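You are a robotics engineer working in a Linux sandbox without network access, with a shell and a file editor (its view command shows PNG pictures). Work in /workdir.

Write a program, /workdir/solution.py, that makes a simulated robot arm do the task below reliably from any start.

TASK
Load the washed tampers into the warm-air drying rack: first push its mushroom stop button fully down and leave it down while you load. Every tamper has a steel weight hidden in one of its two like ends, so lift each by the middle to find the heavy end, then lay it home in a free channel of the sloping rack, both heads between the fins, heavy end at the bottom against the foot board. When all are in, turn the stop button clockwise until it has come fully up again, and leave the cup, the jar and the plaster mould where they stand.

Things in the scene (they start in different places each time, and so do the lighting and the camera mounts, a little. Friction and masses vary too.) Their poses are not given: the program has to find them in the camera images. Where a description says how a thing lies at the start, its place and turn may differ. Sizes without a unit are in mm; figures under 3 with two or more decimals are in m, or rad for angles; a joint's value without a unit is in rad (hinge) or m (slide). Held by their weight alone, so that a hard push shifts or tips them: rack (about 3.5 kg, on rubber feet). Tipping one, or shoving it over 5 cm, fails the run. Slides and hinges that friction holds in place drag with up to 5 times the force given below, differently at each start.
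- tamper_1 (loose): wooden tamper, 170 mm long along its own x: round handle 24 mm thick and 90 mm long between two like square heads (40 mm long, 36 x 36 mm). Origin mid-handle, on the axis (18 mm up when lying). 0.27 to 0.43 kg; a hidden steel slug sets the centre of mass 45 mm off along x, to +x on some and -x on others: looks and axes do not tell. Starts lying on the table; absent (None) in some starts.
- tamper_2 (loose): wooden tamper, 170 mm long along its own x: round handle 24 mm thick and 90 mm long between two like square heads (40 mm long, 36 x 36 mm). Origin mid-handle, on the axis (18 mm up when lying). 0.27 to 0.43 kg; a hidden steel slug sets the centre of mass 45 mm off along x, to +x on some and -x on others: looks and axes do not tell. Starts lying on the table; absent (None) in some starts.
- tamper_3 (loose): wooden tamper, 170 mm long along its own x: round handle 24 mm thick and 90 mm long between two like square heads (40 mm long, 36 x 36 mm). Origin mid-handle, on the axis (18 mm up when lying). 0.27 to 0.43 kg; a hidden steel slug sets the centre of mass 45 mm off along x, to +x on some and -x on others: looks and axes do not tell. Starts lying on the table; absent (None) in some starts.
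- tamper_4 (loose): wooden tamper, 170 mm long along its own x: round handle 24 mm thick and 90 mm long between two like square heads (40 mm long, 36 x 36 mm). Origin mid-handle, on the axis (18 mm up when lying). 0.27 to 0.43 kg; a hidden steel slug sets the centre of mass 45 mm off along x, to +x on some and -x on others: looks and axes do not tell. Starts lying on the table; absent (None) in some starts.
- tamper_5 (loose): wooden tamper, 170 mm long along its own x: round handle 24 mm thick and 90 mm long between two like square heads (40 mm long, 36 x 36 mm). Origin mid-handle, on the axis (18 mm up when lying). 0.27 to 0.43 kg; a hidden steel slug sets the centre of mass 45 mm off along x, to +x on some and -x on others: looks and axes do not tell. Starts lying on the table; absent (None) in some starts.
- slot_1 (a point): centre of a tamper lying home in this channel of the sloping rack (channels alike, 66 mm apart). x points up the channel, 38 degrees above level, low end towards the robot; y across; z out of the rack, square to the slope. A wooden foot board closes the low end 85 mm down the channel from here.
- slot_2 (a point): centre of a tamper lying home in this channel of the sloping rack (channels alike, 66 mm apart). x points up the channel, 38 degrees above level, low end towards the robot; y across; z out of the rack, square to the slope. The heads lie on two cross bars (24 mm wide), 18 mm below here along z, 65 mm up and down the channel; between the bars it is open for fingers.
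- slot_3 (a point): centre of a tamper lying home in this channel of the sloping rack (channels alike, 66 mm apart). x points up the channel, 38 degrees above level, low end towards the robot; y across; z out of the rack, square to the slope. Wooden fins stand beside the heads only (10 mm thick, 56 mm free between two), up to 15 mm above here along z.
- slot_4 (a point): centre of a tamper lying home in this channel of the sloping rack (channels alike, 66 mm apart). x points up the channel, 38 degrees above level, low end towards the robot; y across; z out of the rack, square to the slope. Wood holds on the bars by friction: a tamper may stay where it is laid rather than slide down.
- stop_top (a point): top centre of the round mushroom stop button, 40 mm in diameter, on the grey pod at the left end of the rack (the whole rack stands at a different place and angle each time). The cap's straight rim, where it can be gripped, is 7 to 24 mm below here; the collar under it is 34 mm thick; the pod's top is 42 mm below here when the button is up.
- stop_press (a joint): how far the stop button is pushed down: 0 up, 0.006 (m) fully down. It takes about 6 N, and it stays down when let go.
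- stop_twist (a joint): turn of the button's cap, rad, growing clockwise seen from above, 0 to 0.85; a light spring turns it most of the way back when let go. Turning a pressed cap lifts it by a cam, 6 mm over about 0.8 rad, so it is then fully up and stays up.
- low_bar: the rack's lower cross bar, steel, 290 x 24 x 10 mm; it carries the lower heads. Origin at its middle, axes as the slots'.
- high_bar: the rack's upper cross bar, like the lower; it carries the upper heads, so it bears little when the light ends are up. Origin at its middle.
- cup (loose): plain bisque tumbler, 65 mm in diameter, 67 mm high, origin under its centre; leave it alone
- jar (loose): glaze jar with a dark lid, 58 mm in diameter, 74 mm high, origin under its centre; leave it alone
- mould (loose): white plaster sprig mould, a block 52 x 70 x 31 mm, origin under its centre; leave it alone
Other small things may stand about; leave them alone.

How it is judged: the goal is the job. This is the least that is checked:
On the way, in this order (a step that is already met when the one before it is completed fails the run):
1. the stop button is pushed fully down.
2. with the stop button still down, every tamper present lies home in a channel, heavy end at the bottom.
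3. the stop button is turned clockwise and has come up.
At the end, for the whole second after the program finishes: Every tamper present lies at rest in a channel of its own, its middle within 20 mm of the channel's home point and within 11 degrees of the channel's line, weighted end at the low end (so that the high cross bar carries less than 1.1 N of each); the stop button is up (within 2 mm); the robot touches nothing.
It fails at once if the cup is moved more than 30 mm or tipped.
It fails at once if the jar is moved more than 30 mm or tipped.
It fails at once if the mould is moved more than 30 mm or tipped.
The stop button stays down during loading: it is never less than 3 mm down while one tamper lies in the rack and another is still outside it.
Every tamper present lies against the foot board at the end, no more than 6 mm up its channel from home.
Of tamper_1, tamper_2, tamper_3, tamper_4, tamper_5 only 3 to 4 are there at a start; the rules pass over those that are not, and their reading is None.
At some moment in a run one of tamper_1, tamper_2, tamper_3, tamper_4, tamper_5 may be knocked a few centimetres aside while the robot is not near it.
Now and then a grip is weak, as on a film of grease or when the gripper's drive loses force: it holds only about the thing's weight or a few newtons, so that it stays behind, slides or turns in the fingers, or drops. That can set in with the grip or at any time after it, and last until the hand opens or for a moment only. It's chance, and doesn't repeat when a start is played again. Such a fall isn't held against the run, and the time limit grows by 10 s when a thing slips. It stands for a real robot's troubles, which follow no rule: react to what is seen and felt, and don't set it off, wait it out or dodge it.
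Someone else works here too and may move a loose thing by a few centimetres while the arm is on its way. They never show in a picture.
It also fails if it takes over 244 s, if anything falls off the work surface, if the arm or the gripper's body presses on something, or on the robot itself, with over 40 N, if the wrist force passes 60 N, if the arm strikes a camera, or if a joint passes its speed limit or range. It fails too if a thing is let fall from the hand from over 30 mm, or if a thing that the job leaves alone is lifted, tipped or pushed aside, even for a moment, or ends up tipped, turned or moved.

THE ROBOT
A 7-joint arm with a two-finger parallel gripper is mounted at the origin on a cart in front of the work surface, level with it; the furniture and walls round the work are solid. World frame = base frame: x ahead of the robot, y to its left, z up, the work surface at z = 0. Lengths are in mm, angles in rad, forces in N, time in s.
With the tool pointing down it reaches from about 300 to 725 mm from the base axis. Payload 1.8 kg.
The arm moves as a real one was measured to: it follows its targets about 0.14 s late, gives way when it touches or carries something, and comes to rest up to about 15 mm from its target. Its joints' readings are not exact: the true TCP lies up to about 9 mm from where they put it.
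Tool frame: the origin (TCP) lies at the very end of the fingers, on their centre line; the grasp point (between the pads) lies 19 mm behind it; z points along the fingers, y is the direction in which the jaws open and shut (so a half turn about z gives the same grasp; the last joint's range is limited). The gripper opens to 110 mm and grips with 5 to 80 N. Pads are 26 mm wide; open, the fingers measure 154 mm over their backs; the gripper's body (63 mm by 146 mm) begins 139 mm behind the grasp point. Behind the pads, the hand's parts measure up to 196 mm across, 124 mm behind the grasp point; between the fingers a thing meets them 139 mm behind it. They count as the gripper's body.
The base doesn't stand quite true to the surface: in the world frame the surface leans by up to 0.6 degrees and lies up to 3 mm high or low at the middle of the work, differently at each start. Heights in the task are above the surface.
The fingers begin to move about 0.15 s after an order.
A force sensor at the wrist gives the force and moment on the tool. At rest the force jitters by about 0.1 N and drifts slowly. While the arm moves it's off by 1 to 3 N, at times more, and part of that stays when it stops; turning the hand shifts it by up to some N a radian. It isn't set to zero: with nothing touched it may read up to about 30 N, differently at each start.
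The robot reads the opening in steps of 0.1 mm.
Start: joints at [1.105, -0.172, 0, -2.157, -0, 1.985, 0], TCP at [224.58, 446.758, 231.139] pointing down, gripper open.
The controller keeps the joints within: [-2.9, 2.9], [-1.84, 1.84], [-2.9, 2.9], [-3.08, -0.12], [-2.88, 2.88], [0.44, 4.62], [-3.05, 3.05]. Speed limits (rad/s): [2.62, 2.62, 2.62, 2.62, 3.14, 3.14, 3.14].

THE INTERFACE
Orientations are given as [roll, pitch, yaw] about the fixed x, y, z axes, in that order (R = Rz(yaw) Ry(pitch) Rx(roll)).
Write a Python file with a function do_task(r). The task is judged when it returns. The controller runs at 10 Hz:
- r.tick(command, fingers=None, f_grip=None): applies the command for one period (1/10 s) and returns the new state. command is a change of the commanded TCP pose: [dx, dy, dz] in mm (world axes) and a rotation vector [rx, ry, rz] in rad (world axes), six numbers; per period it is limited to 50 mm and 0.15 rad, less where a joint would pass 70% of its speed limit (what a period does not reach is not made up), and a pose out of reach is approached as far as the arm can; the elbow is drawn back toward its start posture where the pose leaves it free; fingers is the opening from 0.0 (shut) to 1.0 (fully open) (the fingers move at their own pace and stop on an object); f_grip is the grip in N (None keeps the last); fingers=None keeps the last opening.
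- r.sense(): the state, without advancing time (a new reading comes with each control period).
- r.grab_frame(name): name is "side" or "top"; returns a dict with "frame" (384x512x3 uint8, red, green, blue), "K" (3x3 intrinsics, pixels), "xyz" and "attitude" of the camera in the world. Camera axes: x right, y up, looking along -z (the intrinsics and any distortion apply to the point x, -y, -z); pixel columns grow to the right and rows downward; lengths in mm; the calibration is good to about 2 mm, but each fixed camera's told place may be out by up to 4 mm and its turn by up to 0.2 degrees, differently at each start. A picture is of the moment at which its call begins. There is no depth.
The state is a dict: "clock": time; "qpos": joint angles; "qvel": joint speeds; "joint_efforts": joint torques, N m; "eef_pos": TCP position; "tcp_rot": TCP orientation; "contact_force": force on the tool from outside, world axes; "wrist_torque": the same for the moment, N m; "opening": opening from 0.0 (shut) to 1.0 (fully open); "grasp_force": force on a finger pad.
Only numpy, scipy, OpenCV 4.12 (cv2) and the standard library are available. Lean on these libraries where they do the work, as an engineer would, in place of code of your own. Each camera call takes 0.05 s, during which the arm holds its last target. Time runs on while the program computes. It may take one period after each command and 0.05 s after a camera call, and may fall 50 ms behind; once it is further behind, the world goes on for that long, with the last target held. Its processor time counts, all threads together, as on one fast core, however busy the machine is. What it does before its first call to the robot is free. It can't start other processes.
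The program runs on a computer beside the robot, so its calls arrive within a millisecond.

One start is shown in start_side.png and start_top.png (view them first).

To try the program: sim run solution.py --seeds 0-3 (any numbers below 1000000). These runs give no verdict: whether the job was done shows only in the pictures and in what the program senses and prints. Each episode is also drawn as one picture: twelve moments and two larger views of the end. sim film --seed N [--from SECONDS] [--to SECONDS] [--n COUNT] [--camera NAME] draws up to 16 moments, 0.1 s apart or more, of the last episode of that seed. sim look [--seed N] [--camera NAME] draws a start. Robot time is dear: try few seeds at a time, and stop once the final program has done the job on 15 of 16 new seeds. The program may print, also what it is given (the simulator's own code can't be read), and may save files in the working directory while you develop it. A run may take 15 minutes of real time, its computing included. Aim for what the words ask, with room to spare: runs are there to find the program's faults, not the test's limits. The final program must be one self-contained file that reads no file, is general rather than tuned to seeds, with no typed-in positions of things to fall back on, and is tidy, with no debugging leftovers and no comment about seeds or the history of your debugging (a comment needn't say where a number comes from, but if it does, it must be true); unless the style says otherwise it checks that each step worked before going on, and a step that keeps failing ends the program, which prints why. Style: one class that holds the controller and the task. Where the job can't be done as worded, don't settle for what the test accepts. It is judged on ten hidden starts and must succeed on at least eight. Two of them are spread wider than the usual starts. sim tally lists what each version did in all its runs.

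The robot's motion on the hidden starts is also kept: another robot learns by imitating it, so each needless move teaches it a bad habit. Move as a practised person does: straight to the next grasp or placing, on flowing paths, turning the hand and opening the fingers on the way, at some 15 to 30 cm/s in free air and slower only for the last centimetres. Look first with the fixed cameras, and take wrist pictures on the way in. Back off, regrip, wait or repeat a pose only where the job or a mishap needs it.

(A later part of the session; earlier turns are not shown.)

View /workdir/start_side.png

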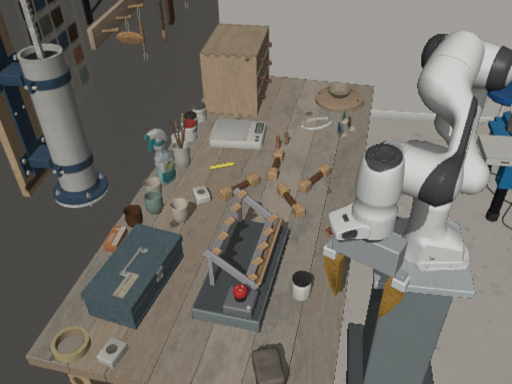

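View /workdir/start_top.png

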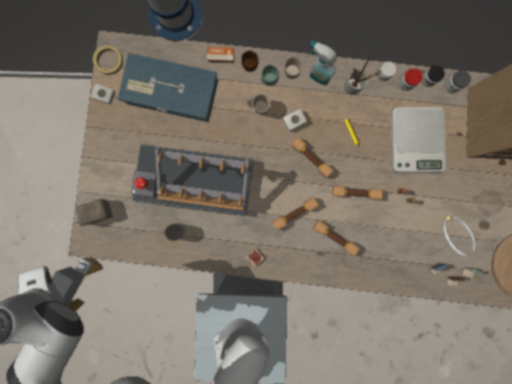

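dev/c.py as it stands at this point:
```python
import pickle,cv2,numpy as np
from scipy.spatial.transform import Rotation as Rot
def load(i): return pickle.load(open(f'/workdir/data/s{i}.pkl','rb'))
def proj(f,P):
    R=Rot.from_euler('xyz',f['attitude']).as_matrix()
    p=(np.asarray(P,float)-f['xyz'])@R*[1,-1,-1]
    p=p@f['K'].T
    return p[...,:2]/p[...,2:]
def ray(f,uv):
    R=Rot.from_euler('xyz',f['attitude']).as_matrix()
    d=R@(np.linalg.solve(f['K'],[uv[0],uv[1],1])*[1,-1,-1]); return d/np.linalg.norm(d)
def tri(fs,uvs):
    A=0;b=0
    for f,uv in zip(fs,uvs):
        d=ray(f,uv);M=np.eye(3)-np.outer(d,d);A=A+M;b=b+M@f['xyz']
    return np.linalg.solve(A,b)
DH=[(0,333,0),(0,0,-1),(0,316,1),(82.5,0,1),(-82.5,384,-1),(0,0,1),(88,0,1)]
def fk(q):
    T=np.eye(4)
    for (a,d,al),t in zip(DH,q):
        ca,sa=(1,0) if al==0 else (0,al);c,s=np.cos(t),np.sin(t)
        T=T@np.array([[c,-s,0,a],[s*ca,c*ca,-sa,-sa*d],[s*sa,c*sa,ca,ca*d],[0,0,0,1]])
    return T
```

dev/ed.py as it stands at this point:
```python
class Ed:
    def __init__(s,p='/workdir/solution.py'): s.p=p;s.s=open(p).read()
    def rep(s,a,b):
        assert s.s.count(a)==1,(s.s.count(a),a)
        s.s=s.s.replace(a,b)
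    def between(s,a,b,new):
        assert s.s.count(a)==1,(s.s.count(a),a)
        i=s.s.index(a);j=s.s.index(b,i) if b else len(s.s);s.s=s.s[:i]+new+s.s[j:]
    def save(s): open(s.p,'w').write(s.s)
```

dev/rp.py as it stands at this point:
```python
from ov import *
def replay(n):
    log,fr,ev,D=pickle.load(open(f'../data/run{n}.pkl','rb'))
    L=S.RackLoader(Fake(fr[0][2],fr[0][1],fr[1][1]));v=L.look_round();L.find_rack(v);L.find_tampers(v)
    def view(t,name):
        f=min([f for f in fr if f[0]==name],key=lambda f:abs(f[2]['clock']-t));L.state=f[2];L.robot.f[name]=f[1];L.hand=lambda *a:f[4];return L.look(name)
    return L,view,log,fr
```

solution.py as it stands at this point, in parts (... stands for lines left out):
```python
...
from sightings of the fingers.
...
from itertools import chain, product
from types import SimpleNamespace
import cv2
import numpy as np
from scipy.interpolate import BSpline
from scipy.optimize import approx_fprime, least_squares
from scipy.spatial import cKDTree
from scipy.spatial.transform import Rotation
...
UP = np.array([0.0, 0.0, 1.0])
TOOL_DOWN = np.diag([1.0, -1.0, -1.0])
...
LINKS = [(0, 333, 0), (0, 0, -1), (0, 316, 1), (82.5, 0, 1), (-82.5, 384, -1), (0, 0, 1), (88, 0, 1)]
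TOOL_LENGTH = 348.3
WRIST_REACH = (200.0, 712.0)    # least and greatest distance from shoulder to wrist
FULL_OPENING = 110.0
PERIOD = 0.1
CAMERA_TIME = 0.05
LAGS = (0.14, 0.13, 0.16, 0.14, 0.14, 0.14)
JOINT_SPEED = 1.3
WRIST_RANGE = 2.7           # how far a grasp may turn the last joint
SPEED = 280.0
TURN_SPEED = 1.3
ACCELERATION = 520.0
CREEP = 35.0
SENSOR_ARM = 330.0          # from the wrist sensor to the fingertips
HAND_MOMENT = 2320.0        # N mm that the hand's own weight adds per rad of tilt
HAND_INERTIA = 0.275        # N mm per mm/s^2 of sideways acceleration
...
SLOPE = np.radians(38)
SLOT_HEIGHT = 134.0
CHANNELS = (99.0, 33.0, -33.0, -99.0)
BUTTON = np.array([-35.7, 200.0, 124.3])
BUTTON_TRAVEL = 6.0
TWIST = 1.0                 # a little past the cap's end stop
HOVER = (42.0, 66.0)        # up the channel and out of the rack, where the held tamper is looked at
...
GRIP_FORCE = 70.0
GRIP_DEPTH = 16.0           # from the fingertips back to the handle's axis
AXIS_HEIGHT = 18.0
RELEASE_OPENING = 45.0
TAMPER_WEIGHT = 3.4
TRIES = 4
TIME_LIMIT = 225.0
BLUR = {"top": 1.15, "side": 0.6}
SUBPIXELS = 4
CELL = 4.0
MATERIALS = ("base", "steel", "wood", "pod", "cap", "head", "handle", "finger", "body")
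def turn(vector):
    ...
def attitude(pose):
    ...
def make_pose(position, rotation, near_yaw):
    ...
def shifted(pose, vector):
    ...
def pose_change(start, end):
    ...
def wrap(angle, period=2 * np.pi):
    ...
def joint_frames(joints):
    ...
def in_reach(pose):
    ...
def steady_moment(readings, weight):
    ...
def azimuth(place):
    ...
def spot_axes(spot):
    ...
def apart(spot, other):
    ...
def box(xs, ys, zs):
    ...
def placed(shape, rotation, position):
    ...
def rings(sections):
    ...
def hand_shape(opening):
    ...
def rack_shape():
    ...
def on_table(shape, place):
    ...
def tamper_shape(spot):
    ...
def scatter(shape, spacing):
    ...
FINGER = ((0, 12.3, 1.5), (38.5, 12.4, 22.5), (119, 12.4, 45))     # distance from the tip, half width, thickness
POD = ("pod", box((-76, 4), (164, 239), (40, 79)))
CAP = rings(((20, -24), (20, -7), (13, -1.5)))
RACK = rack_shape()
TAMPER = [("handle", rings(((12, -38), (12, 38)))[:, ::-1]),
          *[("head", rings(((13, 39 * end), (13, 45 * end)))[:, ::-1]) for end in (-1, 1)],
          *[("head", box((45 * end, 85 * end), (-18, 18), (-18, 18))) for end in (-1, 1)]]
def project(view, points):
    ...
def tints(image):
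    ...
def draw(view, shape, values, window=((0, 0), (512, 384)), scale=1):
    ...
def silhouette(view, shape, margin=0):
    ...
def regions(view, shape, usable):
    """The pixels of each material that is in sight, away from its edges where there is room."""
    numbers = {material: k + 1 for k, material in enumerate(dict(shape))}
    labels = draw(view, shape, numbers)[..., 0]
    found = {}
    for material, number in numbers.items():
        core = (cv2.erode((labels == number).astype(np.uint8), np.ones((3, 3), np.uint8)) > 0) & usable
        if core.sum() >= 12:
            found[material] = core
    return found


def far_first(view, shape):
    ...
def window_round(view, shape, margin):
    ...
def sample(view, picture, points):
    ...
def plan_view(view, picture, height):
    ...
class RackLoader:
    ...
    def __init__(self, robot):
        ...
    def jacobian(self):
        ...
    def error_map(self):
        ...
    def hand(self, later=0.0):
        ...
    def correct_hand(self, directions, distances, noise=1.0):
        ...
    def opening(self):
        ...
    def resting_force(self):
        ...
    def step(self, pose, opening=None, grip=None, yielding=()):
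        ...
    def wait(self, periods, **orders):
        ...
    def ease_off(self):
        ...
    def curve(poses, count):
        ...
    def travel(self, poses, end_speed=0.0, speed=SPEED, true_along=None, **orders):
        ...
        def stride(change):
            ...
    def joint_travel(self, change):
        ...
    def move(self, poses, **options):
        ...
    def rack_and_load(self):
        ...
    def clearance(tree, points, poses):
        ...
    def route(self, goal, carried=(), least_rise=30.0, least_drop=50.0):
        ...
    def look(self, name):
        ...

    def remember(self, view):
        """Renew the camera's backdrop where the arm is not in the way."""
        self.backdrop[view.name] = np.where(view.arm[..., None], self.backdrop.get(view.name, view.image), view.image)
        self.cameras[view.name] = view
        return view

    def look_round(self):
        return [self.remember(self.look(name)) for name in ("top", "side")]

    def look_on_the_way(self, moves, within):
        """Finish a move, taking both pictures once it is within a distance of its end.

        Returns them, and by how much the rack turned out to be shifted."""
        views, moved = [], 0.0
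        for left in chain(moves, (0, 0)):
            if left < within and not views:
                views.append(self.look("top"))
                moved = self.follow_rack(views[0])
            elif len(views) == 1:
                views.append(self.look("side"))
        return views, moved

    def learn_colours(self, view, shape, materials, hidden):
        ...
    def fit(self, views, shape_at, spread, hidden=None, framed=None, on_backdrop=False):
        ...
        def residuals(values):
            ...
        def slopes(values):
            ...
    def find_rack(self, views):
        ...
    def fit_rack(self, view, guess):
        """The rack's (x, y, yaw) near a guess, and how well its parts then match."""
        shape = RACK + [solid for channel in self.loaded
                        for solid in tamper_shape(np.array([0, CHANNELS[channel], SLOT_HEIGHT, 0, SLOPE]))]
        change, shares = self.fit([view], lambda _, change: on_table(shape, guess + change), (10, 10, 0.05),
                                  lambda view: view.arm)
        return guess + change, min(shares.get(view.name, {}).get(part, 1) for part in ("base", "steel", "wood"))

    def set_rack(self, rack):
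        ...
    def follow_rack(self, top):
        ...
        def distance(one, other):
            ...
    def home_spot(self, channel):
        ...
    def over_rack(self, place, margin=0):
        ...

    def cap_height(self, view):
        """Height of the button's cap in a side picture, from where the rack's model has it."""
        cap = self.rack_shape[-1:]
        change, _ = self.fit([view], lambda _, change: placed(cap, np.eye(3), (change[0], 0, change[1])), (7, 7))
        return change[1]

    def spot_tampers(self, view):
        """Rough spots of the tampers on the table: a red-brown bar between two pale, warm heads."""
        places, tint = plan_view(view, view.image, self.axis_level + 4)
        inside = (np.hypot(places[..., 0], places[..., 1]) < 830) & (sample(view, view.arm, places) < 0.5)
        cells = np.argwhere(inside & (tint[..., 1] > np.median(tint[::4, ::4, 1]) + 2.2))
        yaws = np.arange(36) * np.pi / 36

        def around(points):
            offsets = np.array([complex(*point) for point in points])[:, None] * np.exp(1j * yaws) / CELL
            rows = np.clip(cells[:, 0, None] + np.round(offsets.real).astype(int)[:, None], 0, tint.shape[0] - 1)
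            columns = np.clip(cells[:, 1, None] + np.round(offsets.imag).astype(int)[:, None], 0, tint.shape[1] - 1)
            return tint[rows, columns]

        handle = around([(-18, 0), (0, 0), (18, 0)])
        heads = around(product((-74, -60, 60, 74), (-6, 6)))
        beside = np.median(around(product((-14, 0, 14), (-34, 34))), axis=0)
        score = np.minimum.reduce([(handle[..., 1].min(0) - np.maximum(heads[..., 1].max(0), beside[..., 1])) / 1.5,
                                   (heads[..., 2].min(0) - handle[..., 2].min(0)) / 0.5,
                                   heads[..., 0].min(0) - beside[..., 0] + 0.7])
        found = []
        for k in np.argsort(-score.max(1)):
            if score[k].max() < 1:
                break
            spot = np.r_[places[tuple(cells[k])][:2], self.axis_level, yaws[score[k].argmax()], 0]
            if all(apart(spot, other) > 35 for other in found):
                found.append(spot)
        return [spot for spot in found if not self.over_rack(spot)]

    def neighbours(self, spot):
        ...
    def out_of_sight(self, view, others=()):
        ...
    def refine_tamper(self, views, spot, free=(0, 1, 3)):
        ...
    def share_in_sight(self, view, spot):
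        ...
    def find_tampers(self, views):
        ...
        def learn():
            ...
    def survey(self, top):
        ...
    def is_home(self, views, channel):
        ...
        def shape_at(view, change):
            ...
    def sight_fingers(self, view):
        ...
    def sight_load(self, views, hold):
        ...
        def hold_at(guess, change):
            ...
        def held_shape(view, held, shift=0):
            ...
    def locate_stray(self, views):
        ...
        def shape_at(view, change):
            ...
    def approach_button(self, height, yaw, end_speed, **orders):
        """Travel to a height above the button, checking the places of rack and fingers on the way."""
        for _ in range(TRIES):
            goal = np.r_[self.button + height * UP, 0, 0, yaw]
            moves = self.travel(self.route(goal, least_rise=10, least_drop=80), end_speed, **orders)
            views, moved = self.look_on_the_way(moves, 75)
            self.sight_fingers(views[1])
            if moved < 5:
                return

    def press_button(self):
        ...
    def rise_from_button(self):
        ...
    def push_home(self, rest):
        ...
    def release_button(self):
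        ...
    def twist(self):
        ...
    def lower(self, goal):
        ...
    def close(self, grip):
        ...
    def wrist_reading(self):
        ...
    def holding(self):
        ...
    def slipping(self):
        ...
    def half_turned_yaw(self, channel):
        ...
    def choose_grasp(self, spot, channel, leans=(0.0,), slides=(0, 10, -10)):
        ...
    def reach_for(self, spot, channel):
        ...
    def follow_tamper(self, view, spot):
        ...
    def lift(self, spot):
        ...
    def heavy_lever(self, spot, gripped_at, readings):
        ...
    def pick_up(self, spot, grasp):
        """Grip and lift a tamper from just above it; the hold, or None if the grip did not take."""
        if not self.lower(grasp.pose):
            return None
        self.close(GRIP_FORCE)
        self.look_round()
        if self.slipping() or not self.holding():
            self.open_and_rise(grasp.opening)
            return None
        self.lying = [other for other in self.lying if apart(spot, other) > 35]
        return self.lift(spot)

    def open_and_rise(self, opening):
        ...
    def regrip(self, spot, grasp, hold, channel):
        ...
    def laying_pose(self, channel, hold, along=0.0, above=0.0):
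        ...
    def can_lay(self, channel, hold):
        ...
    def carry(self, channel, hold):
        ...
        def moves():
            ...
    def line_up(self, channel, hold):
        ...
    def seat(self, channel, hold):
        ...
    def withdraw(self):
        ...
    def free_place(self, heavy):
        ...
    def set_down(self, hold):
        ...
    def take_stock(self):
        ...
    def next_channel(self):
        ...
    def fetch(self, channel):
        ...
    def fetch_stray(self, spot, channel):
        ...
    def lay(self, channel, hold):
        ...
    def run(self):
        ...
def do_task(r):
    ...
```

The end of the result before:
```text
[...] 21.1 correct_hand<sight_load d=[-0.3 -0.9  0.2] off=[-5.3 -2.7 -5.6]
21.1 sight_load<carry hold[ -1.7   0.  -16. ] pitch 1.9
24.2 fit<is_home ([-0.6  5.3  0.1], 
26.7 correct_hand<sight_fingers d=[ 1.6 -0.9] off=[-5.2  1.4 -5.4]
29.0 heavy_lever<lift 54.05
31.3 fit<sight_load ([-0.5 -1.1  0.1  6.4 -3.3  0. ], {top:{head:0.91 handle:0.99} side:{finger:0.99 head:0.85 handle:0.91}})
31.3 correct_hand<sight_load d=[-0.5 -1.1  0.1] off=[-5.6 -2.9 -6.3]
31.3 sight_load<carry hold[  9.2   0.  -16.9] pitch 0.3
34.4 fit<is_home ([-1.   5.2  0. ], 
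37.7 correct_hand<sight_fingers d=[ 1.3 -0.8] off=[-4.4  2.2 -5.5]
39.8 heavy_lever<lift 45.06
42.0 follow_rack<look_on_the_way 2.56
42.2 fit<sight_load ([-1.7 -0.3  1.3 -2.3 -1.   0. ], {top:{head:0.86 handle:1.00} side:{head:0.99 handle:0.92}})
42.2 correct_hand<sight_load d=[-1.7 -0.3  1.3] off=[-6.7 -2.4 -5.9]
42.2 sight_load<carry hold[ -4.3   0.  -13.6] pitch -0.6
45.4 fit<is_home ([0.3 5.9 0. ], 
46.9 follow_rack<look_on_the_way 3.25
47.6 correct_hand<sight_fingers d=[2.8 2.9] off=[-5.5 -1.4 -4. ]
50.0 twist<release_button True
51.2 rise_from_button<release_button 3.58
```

```bash
cd /workdir/dev; cat > st.py <<'E'
from c import *
import sys,collections
np.set_printoptions(suppress=True,precision=1,linewidth=250,floatmode='fixed')
def stats(n,img=False):
    log,fr,ev,D=pickle.load(open(f'/workdir/data/run{n}.pkl','rb'))
    T=np.array([l['clock'] for l in log]);P=np.array([l['eef_pos'] for l in log]);ft=np.array([f[2]['clock'] for f in fr])
    gaps=[(round(float(T[k]),1),log[k+1]['who'][:7],round(float(g),2)) for k in range(len(T)-1) if (g:=T[k+1]-T[k]-.1-.05*np.sum(np.abs(ft-T[k])<1e-6))>.02]
    print(n,'stalls',*gaps)
    ys=[];A=D['slot_axes']
    for k,l in enumerate(log[:-1]):
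        if l['who']=='seat':
            z=[(m['eef_pos']+m['off']-D['homes'][0])@A[:,2]+15 for m in(l,log[k+1])]
            if z[0]>33>=z[1]:ys.append(round(float(log[k+1]['miss'][:3]@A[:,1]),1))
    print('   lateral miss at fin tops',ys,'max miss',np.abs([l['miss'][:3] for l in log]).max(0),'minq4 %.2f maxq7 %.2f'%(min(l['qpos'][3] for l in log),max(abs(l['qpos'][6]) for l in log)))
    im=np.full((240,2000,3),255,'u1');v=np.linalg.norm(np.diff(P,axis=0),axis=1)/np.diff(T);sx=2000/max(T[-1],50)
    for y in(100,200,300):cv2.line(im,(0,int(235-y*.6)),(2000,int(235-y*.6)),(220,220,220))
    cv2.polylines(im,[np.c_[T[1:]*sx,235-v*.6].astype('i4')],False,(200,0,0),1,16);cv2.polylines(im,[np.c_[T*sx,235-P[:,2]*.6].astype('i4')],False,(0,140,0),1,16)
    for k in range(1,len(log)):
        if log[k]['who']!=log[k-1]['who']:cv2.putText(im,log[k]['who'][:5],(int(T[k]*sx),12+k%3*10),0,.35,(0,0,0))
    return im
if __name__=='__main__': cv2.imwrite('/tmp/b.png',np.vstack([stats(n) for n in sys.argv[1:]]))
E
python3 st.py 1 2 3 4; python3 -c "
from rp import *
r=[]
for n in (1,2,3,4):
    L,view,log,fr=replay(n);r.append(overlay(view(99,'side'),L.rack_shape[-1:],8,14))
sheet([r])"
```

View /tmp/b.png

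View /tmp/a.png

View /workdir/pics/film_31_4.png

```text
1 stalls (13.4, 'reach_f', 0.12) (32.6, 'reach_f', 0.05) (38.8, 'moves', 0.36) (42.1, 'look_on', 0.32)
   lateral miss at fin tops [1.4, -1.0, -2.2, -0.1] max miss [16.4 15.2 21.1] minq4 -2.73 maxq7 1.91
2 stalls (16.2, 'reach_f', 0.08) (25.8, 'reach_f', 0.09) (35.6, 'reach_f', 0.06) (42.4, 'moves', 0.36) (46.0, 'look_on', 0.18)
   lateral miss at fin tops [1.3, 3.7, 3.6, 3.1, -0.1] max miss [15.7 14.2 34.1] minq4 -2.73 maxq7 1.76
3 stalls (14.8, 'reach_f', 0.05) (25.1, 'reach_f', 0.05) (36.0, 'reach_f', 0.06) (43.3, 'moves', 0.31) (46.1, 'look_on', 0.28) (51.7, 'look_on', 0.31)
   lateral miss at fin tops [0.5, 2.3, 1.1, -4.2] max miss [15.1 16.6 33.1] minq4 -2.89 maxq7 2.59
4 stalls (24.2, 'reach_f', 0.05) (34.4, 'reach_f', 0.06) (44.9, 'look_on', 0.27) (45.4, 'look_on', 0.05) (46.9, 'look_on', 0.32)
   lateral miss at fin tops [1.5, 1.7, 0.4, -1.8] max miss [17.6 14.5 16.5] minq4 -2.80 maxq7 2.68
```

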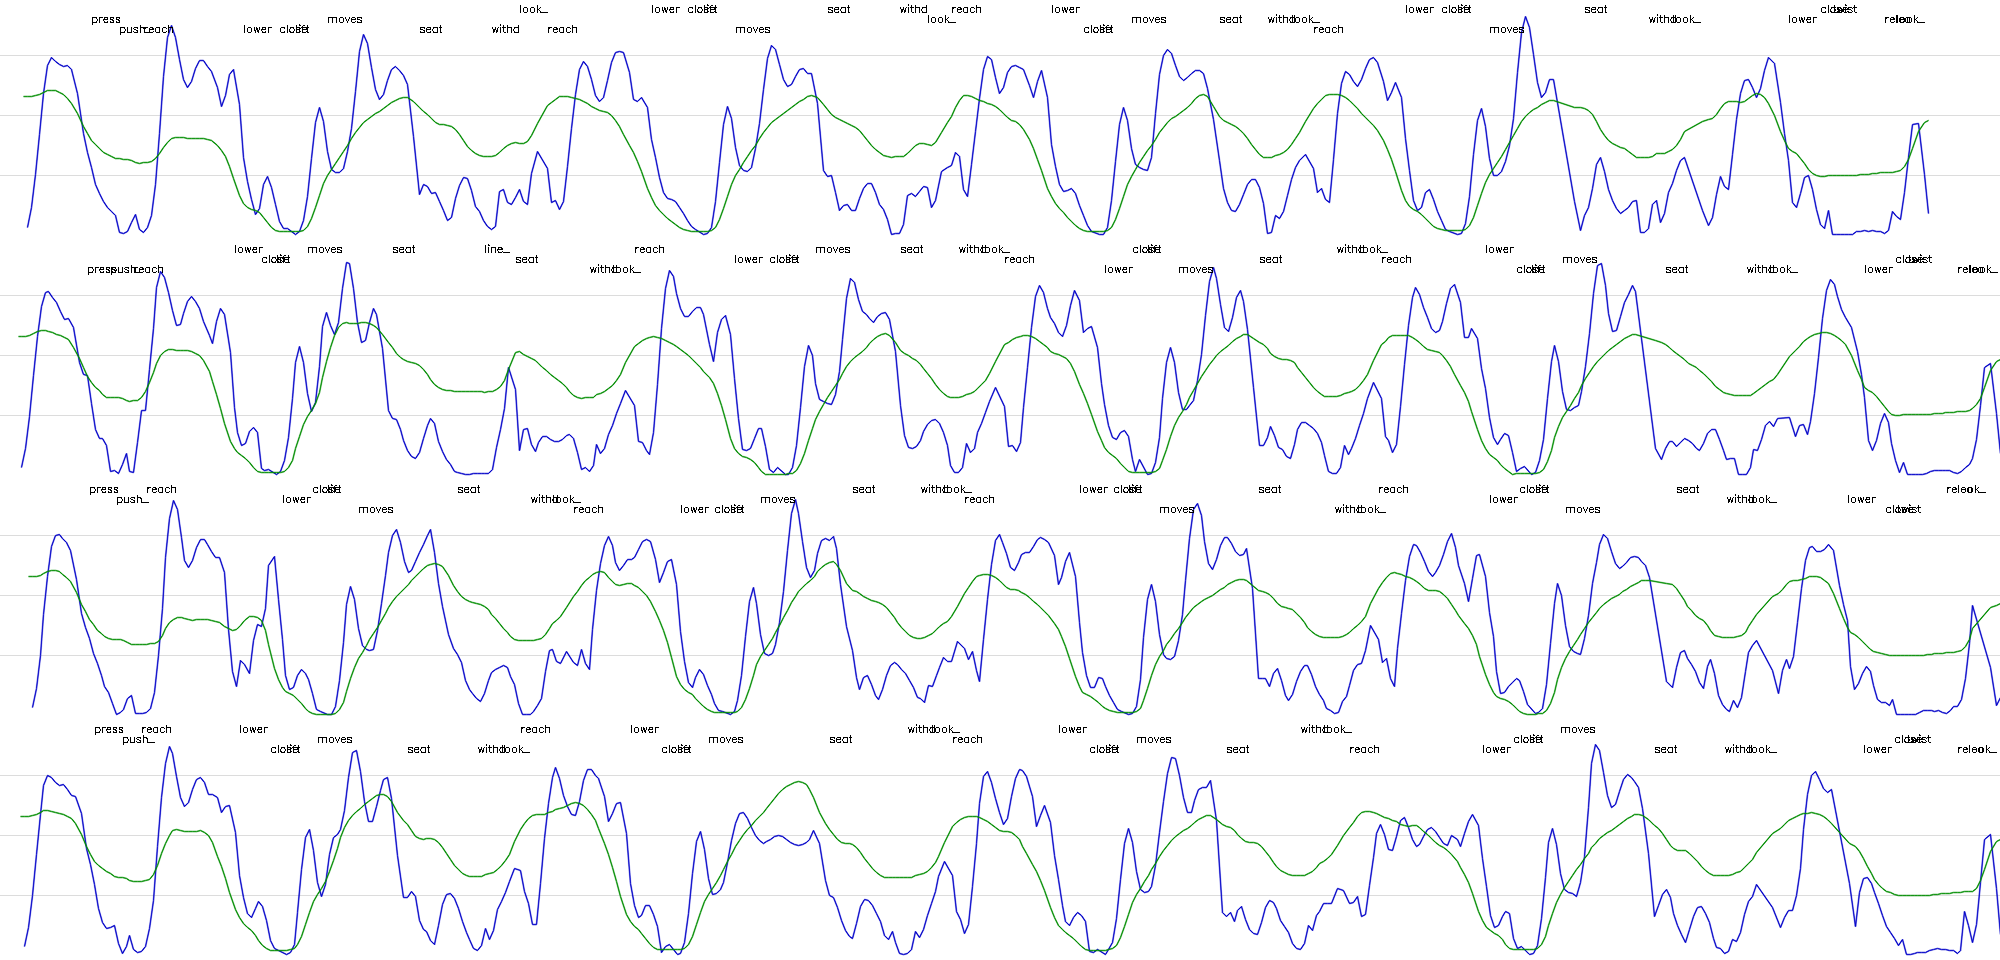

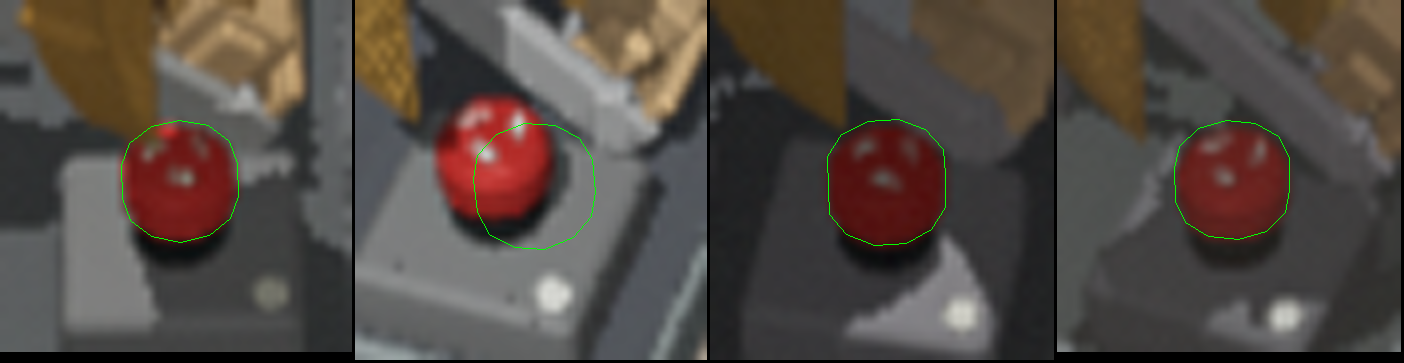

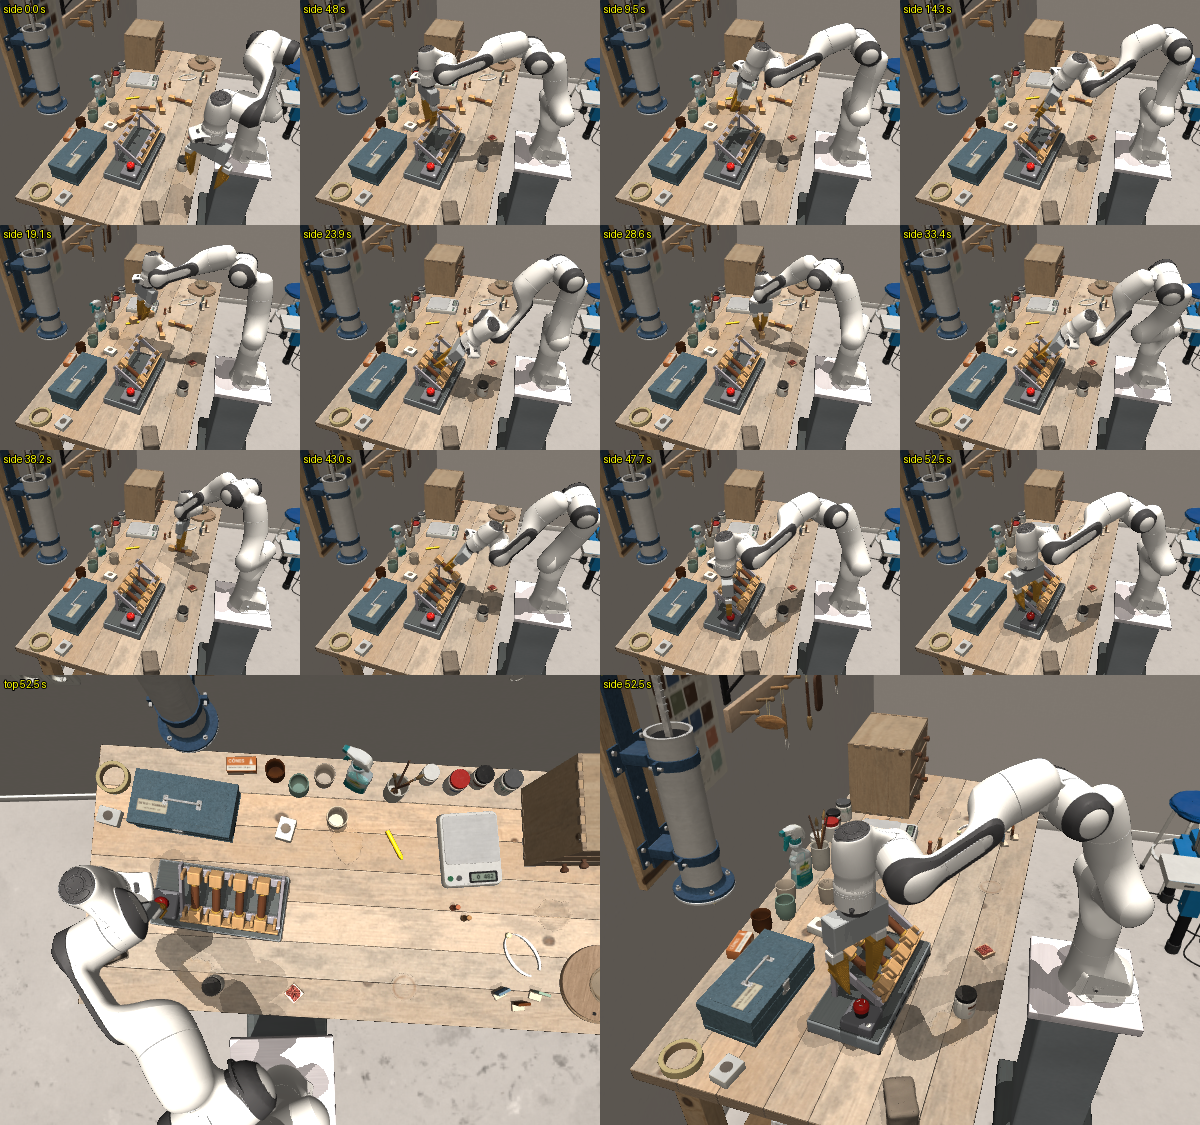

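```bash
cd /workdir/dev; python3 - <<'E'
from ed import Ed
e=Ed();rep=e.rep;between=e.between
between('''        shape = RACK + [solid for channel in self.loaded''',"        return guess + change, min",'''        channels = [("", box((-100, 100), (y - 25, y + 25), (-18, 25))) for y in CHANNELS[:len(self.loaded) + 1]]
        filled = on_table(placed(channels, turn([0, -SLOPE, 0]), UP * SLOT_HEIGHT), guess)
        hidden = view.arm | silhouette(view, filled) if self.count else view.arm
        change, shares = self.fit([view], lambda _, change: on_table(RACK, guess + change), (10, 10, 0.05),
                                  lambda _: hidden)
''')
between('''        self.learn_colours(view, self.rack_shape, ("cap", "pod")''',"    def spot_tampers",'''        window, cut = window_round(view, self.rack_shape[-1:], 6)
        redness = tints(cv2.resize(view.image[cut], None, fx=SUBPIXELS, fy=SUBPIXELS))[..., 1]
        outline = cv2.convexHull(cv2.findNonZero(np.uint8(redness > 0.58 * np.percentile(redness, 90))))
        moments = cv2.moments(outline)
        row = window[0, 1] + (moments["m01"] / moments["m00"] + 0.5) / SUBPIXELS - 0.5
        rows = project(view, np.array([self.button, self.button + UP]))[:, 1]
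        return (row - rows[0]) / (rows[1] - rows[0])

''')
rep("Height of the button's cap in a side picture, from where the rack's model has it.","Height of the middle of the red cap in a side picture, above the button's nominal top.")
rep('''    labels = draw(view, shape, numbers)[..., 0]
    found = {}
    for material, number in numbers.items():
        core = (cv2.erode((labels == number).astype(np.uint8), np.ones((3, 3), np.uint8)) > 0) & usable
        if core.sum() >= 12:
            found[material] = core
    return found
''','''    labels, block = draw(view, shape, numbers)[..., 0], np.ones((3, 3), np.uint8)
    inner = (cv2.erode(labels, block) == cv2.dilate(labels, block)) & usable
    found = {material: inner & (labels == number) for material, number in numbers.items()}
    return {material: region for material, region in found.items() if np.count_nonzero(region) >= 12}
''')
e.save()
E
cat > rk.py <<'E'
from rp import *
import cProfile,pstats
for n in(1,3,4):
    L,view,log,fr=replay(n);ev=pickle.load(open(f'../data/run{n}.pkl','rb'))[2];tl=[float(e.split()[0]) for e in ev if 'is_home<lay True' in e]
    out=[];caps=[]
    for f in fr:
        t=f[2]['clock']
        if f[0]=='side' and f[3] in('look_round','look_on_the_way'):caps.append(round(float(L.cap_height(view(t,'side'))),1))
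        if f[0]=='top' and f[3]=='look_on_the_way':
            L.loaded=list(range(sum(x<t for x in tl)));v=view(t,'top');t0=time.process_time();r,m=L.fit_rack(v,L.rack);out.append('%s %.2f %dms'%(((r-L.rack)*(1,1,120)).round(1),m,1e3*(time.process_time()-t0)))
    print(n,out,caps,sep='\n')
L,view,log,fr=replay(4);L.loaded=[0];top,side=view(24.1,'top'),view(24.2,'side');L.target=top.hand
def f():
    L.is_home([top,side],1);L.survey(top);g=L.choose_grasp(L.lying[0],2);L.route(g.entry);L.look('top');L.remember(top)
p=cProfile.Profile();p.runcall(f);pstats.Stats(p).sort_stats('cumtime').print_stats(22)
E
export OMP_NUM_THREADS=1 OPENBLAS_NUM_THREADS=1; python3 rk.py | cut -c1-600 | grep -v '^$'
```

```text
1
['[-0.   0.2  0.4] 0.91 26ms', '[ 0.  -0.9  1.1] 0.86 28ms', '[-0.3 -0.7  1.6] 0.84 34ms', '[-0.7 -0.   0.6] 0.89 29ms', '[-0.2 -0.2  0.7] 0.79 29ms', '[-1.1 -0.6  0. ] 0.85 31ms', '[-1.2 -0.6  0.1] 0.65 24ms', '[-1.6 -0.6 -0.6] 0.56 29ms', '[-1.4 -0.6 -0.1] 0.48 25ms', '[ 0.5 -1.6  0.5] 0.75 46ms', '[ 0.7 -1.3  0.6] 0.73 36ms']
[-1.3, -1.5, -7.0, -6.5, -6.8, -6.9, -6.8, -6.8, -6.9, -6.9, -6.9, -6.9, -6.8, -6.8, -7.1, -3.1]
3
['[-0.2  0.   0.4] 0.89 20ms', '[-0.5 -0.6  1.5] 0.85 23ms', '[-0.8  0.   1.5] 0.85 28ms', '[-1.  -0.8  0.6] 0.87 20ms', '[-0.9 -0.2  0.3] 0.83 29ms', '[-3.3  2.8 -0.7] 0.73 20ms', '[-1.7  1.6  0.2] 0.74 30ms', '[-3.1  4.6 -1. ] 0.72 37ms', '[-2.9  3.6 -0.7] 0.57 27ms', '[-1.8  5.6 -0.2] 0.66 34ms', '[-1.8  5.5  0.3] 0.66 32ms']
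[-1.0, -1.6, -6.4, -6.2, -5.4, -6.4, -6.4, -6.5, -6.4, -6.4, -6.4, -7.0, -7.0, -7.0, -7.3, -3.6]
4
['[-0.   0.3 -0. ] 0.85 31ms', '[-0.5 -0.1  0.7] 0.85 29ms', '[-0.4 -0.1  0.7] 0.85 19ms', '[-0.7 -0.4 -0.1] 0.81 22ms', '[-0.6 -0.4 -0.1] 0.82 24ms', '[-1.   1.3 -0.6] 0.81 22ms', '[-0.9  0.5 -0.3] 0.74 25ms', '[-0.5  2.6 -0.6] 0.74 30ms', '[-0.6  1.9 -0.5] 0.60 23ms', '[ 0.7  5.5 -0.3] 0.66 39ms', '[ 0.8  5.1 -0.5] 0.70 40ms']
[-0.1, -1.1, -6.4, -6.4, -6.3, -6.6, -6.9, -6.4, -6.9, -7.0, -6.2, -6.8, -7.0, -7.0, -6.9, -3.8]
         80169 function calls (80159 primitive calls) in 0.142 seconds
   Ordered by: cumulative time
   List reduced from 348 to 22 due to restriction <22>
   ncalls  tottime  percall  cumtime  percall filename:lineno(function)
        1    0.000    0.000    0.142    0.142 /workdir/dev/rk.py:13(f)
        5    0.003    0.001    0.100    0.020 /workdir/solution.py:491(fit)
        1    0.000    0.000    0.083    0.083 /workdir/solution.py:697(survey)
      116    0.010    0.000    0.067    0.001 /workdir/solution.py:515(residuals)
        4    0.000    0.000    0.055    0.014 /workdir/solution.py:667(refine_tamper)
       20    0.000    0.000    0.048    0.002 /workdir/solution.py:526(slopes)
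        1    0.000    0.000    0.046    0.046 /workdir/solution.py:709(is_home)
        1    0.001    0.001    0.024    0.024 /workdir/solution.py:632(spot_tampers)
Traceback (most recent call last):
  File "<stdin>", line 9, in <module>
  File "/workdir/dev/ed.py", line 7, in between
    assert s.s.count(a)==1,(s.s.count(a),a)
           ^^^^^^^^^^^^^^^
AssertionError: (0, '        self.learn_colours(view, self.rack_shape, ("cap", "pod")')
```

```bash
cd /workdir/dev; python3 - <<'E'
from ed import Ed
e=Ed();rep=e.rep;between=e.between
between('''        shape = RACK + [solid for channel in self.loaded''',"        return guess + change, min",'''        channels = [("", box((-88, 92), (y - 26, y + 26), (-18, 25))) for y in CHANNELS[:len(self.loaded) + 1]]
        filled = on_table(placed(channels, turn([0, -SLOPE, 0]), UP * SLOT_HEIGHT), guess)
        hidden = view.arm | silhouette(view, filled) if self.count else view.arm
        change, shares = self.fit([view], lambda _, change: on_table(RACK, guess + change), (10, 10, 0.05),
                                  lambda _: hidden)
''')
between('''        cap = self.rack_shape[-1:]''',"    def spot_tampers",'''        window, cut = window_round(view, self.rack_shape[-1:], 6)
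        redness = tints(cv2.resize(view.image[cut], None, fx=SUBPIXELS, fy=SUBPIXELS))[..., 1]
        outline = cv2.convexHull(cv2.findNonZero(np.uint8(redness > 0.58 * np.percentile(redness, 90))))
        moments = cv2.moments(outline)
        row = window[0, 1] + (moments["m01"] / moments["m00"] + 0.5) / SUBPIXELS - 0.5
        rows = project(view, np.array([self.button, self.button + UP]))[:, 1]
        return (row - rows[0]) / (rows[1] - rows[0])

''')
rep("Height of the button's cap in a side picture, from where the rack's model has it.","Height of the middle of the red cap in a side picture, above the button's nominal top.")
rep('''    labels = draw(view, shape, numbers)[..., 0]
    found = {}
    for material, number in numbers.items():
        core = (cv2.erode((labels == number).astype(np.uint8), np.ones((3, 3), np.uint8)) > 0) & usable
        if core.sum() >= 12:
            found[material] = core
    return found
''','''    labels, block = draw(view, shape, numbers)[..., 0], np.ones((3, 3), np.uint8)
    inner = (cv2.erode(labels, block) == cv2.dilate(labels, block)) & usable
    found = {material: inner & (labels == number) for material, number in numbers.items()}
    return {material: region for material, region in found.items() if np.count_nonzero(region) >= 12}
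''')
e.save()
E
sed -i '/^L,view,log,fr=replay(4)/,$d' rk.py; cat >> rk.py <<'E'
L,view,log,fr=replay(3);v=view(52,'top');v2=view(46.1,'top');v3=view(0,'top');sheet([[overlay(x,L.rack_shape,5,6,img=x.image*(1-.3*x.arm[...,None])) for x in(v3,v2,v)]])
E
export OMP_NUM_THREADS=1 OPENBLAS_NUM_THREADS=1; python3 rk.py | cut -c1-600; wc -l ../solution.py
```

View /tmp/a.png

```text
1
['[0.1 0.1 0.3] 0.91 29ms', '[-0.1 -1.   1.3] 0.92 25ms', '[ 0.1 -0.6  1.1] 0.92 25ms', '[-0.3 -0.5  0.4] 0.91 29ms', '[-0.1 -0.5  0.5] 0.92 32ms', '[-0.7 -0.6 -0. ] 0.87 32ms', '[-0.5 -0.6  0.1] 0.87 28ms', '[-0.7 -1.1 -0.1] 0.70 23ms', '[-0.5 -1.   0.1] 0.73 23ms', '[0.7 1.2 0.1] 0.80 22ms', '[0.8 1.  0.1] 0.79 31ms']
[-16.2, -16.2, -21.8, -21.4, -21.5, -21.6, -21.6, -21.6, -21.7, -21.5, -21.6, -21.7, -21.6, -21.7, -22.5, -17.9]
3
['[-0.1 -0.2  0.4] 0.89 19ms', '[-0.5 -0.3  1.5] 0.88 34ms', '[-0.6  0.   1.3] 0.90 26ms', '[-0.4 -0.9  0.5] 0.87 16ms', '[-0.3 -1.   0.3] 0.87 24ms', '[-1.1 -1.5 -0.2] 0.72 24ms', '[-0.4 -1.3  0.1] 0.84 24ms', '[-0.6 -2.1 -0.1] 0.75 20ms', '[-0.9 -1.9 -0.3] 0.78 23ms', '[ 1.   1.  -0.2] 0.77 22ms', '[0.6 1.7 0.2] 0.80 20ms']
[-16.0, -17.2, -21.6, -21.6, -20.7, -21.7, -21.4, -21.7, -21.6, -21.6, -21.5, -21.9, -21.8, -21.8, -22.3, -18.5]
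4
['[-0.1  0.3 -0.1] 0.84 28ms', '[-0.6 -0.   0.9] 0.85 30ms', '[-0.3 -0.2  0.7] 0.85 39ms', '[-0.4 -0.8 -0. ] 0.84 24ms', '[-0.3 -0.7  0.1] 0.83 26ms', '[-0.9 -1.5 -0.5] 0.76 30ms', '[-0.6 -1.2 -0.3] 0.77 18ms', '[-0.9 -1.7 -0.5] 0.69 26ms', '[-0.3 -1.6 -0.1] 0.72 26ms', '[ 0.3  0.2 -0.2] 0.77 29ms', '[ 0.3  0.5 -0.4] 0.77 26ms']
[-16.0, -17.4, -21.8, -21.7, -21.6, -21.8, -21.9, -21.9, -21.9, -21.8, -21.8, -21.8, -21.7, -21.7, -22.5, -18.4]
1271 ../solution.py
```

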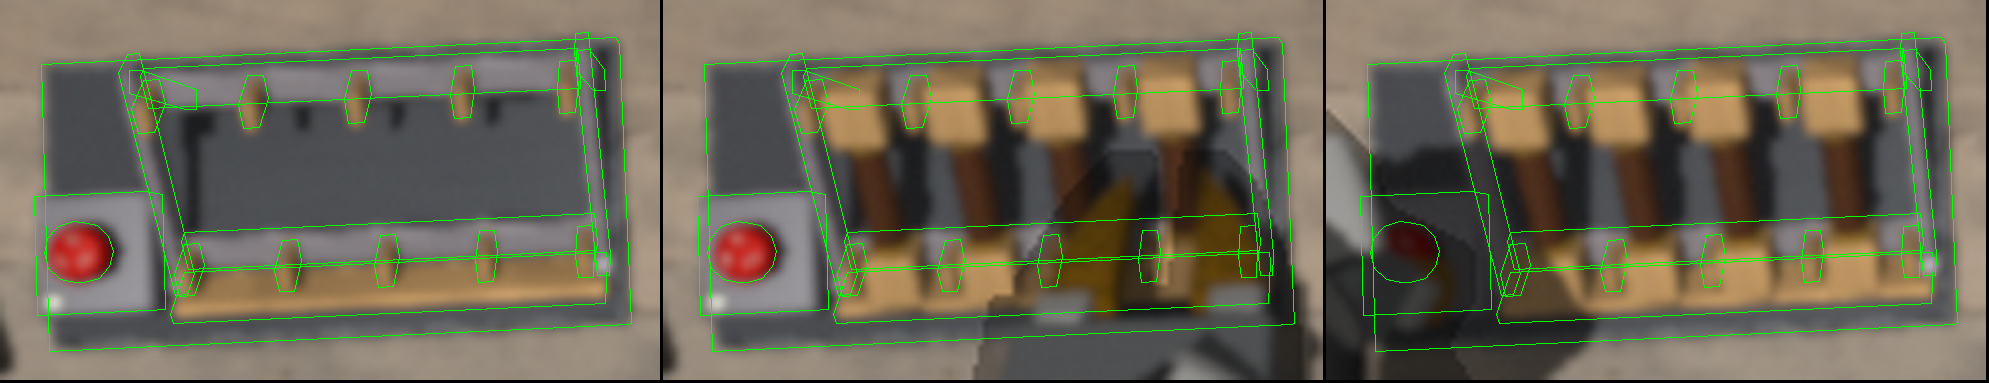

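```bash
cd /workdir/dev; cat > kn.py <<'E'
from rp import *
rows=[]
for n,ts in((1,(32.6,36.6,42.8)),(2,(46.4,48.2,52)),(3,(36,40.3,46.5))):
    L,view,log,fr=replay(n);r=[]
    if n==2:
        D=pickle.load(open(f'../data/run{n}.pkl','rb'))[3];L.set_rack(np.r_[np.mean(D['homes'],0)[:2],D['rack_yaw']])
    for t in ts:
        for nm in('side',):
            v=view(t,nm);sh=[x for c in range(4) for x in S.tamper_shape(L.home_spot(c))[3:]];r.append(overlay(v,sh,5,8))
    r.append(overlay(view(t,'top'),sh,5,8));rows.append(r)
sheet(rows)
E
python3 kn.py; cd ..; sim film --seed 2 --from 47.6 --to 48.4 --n 4 --camera top
```

View /tmp/a.png

```text
picture: /workdir/pics/part_1_2.png
```

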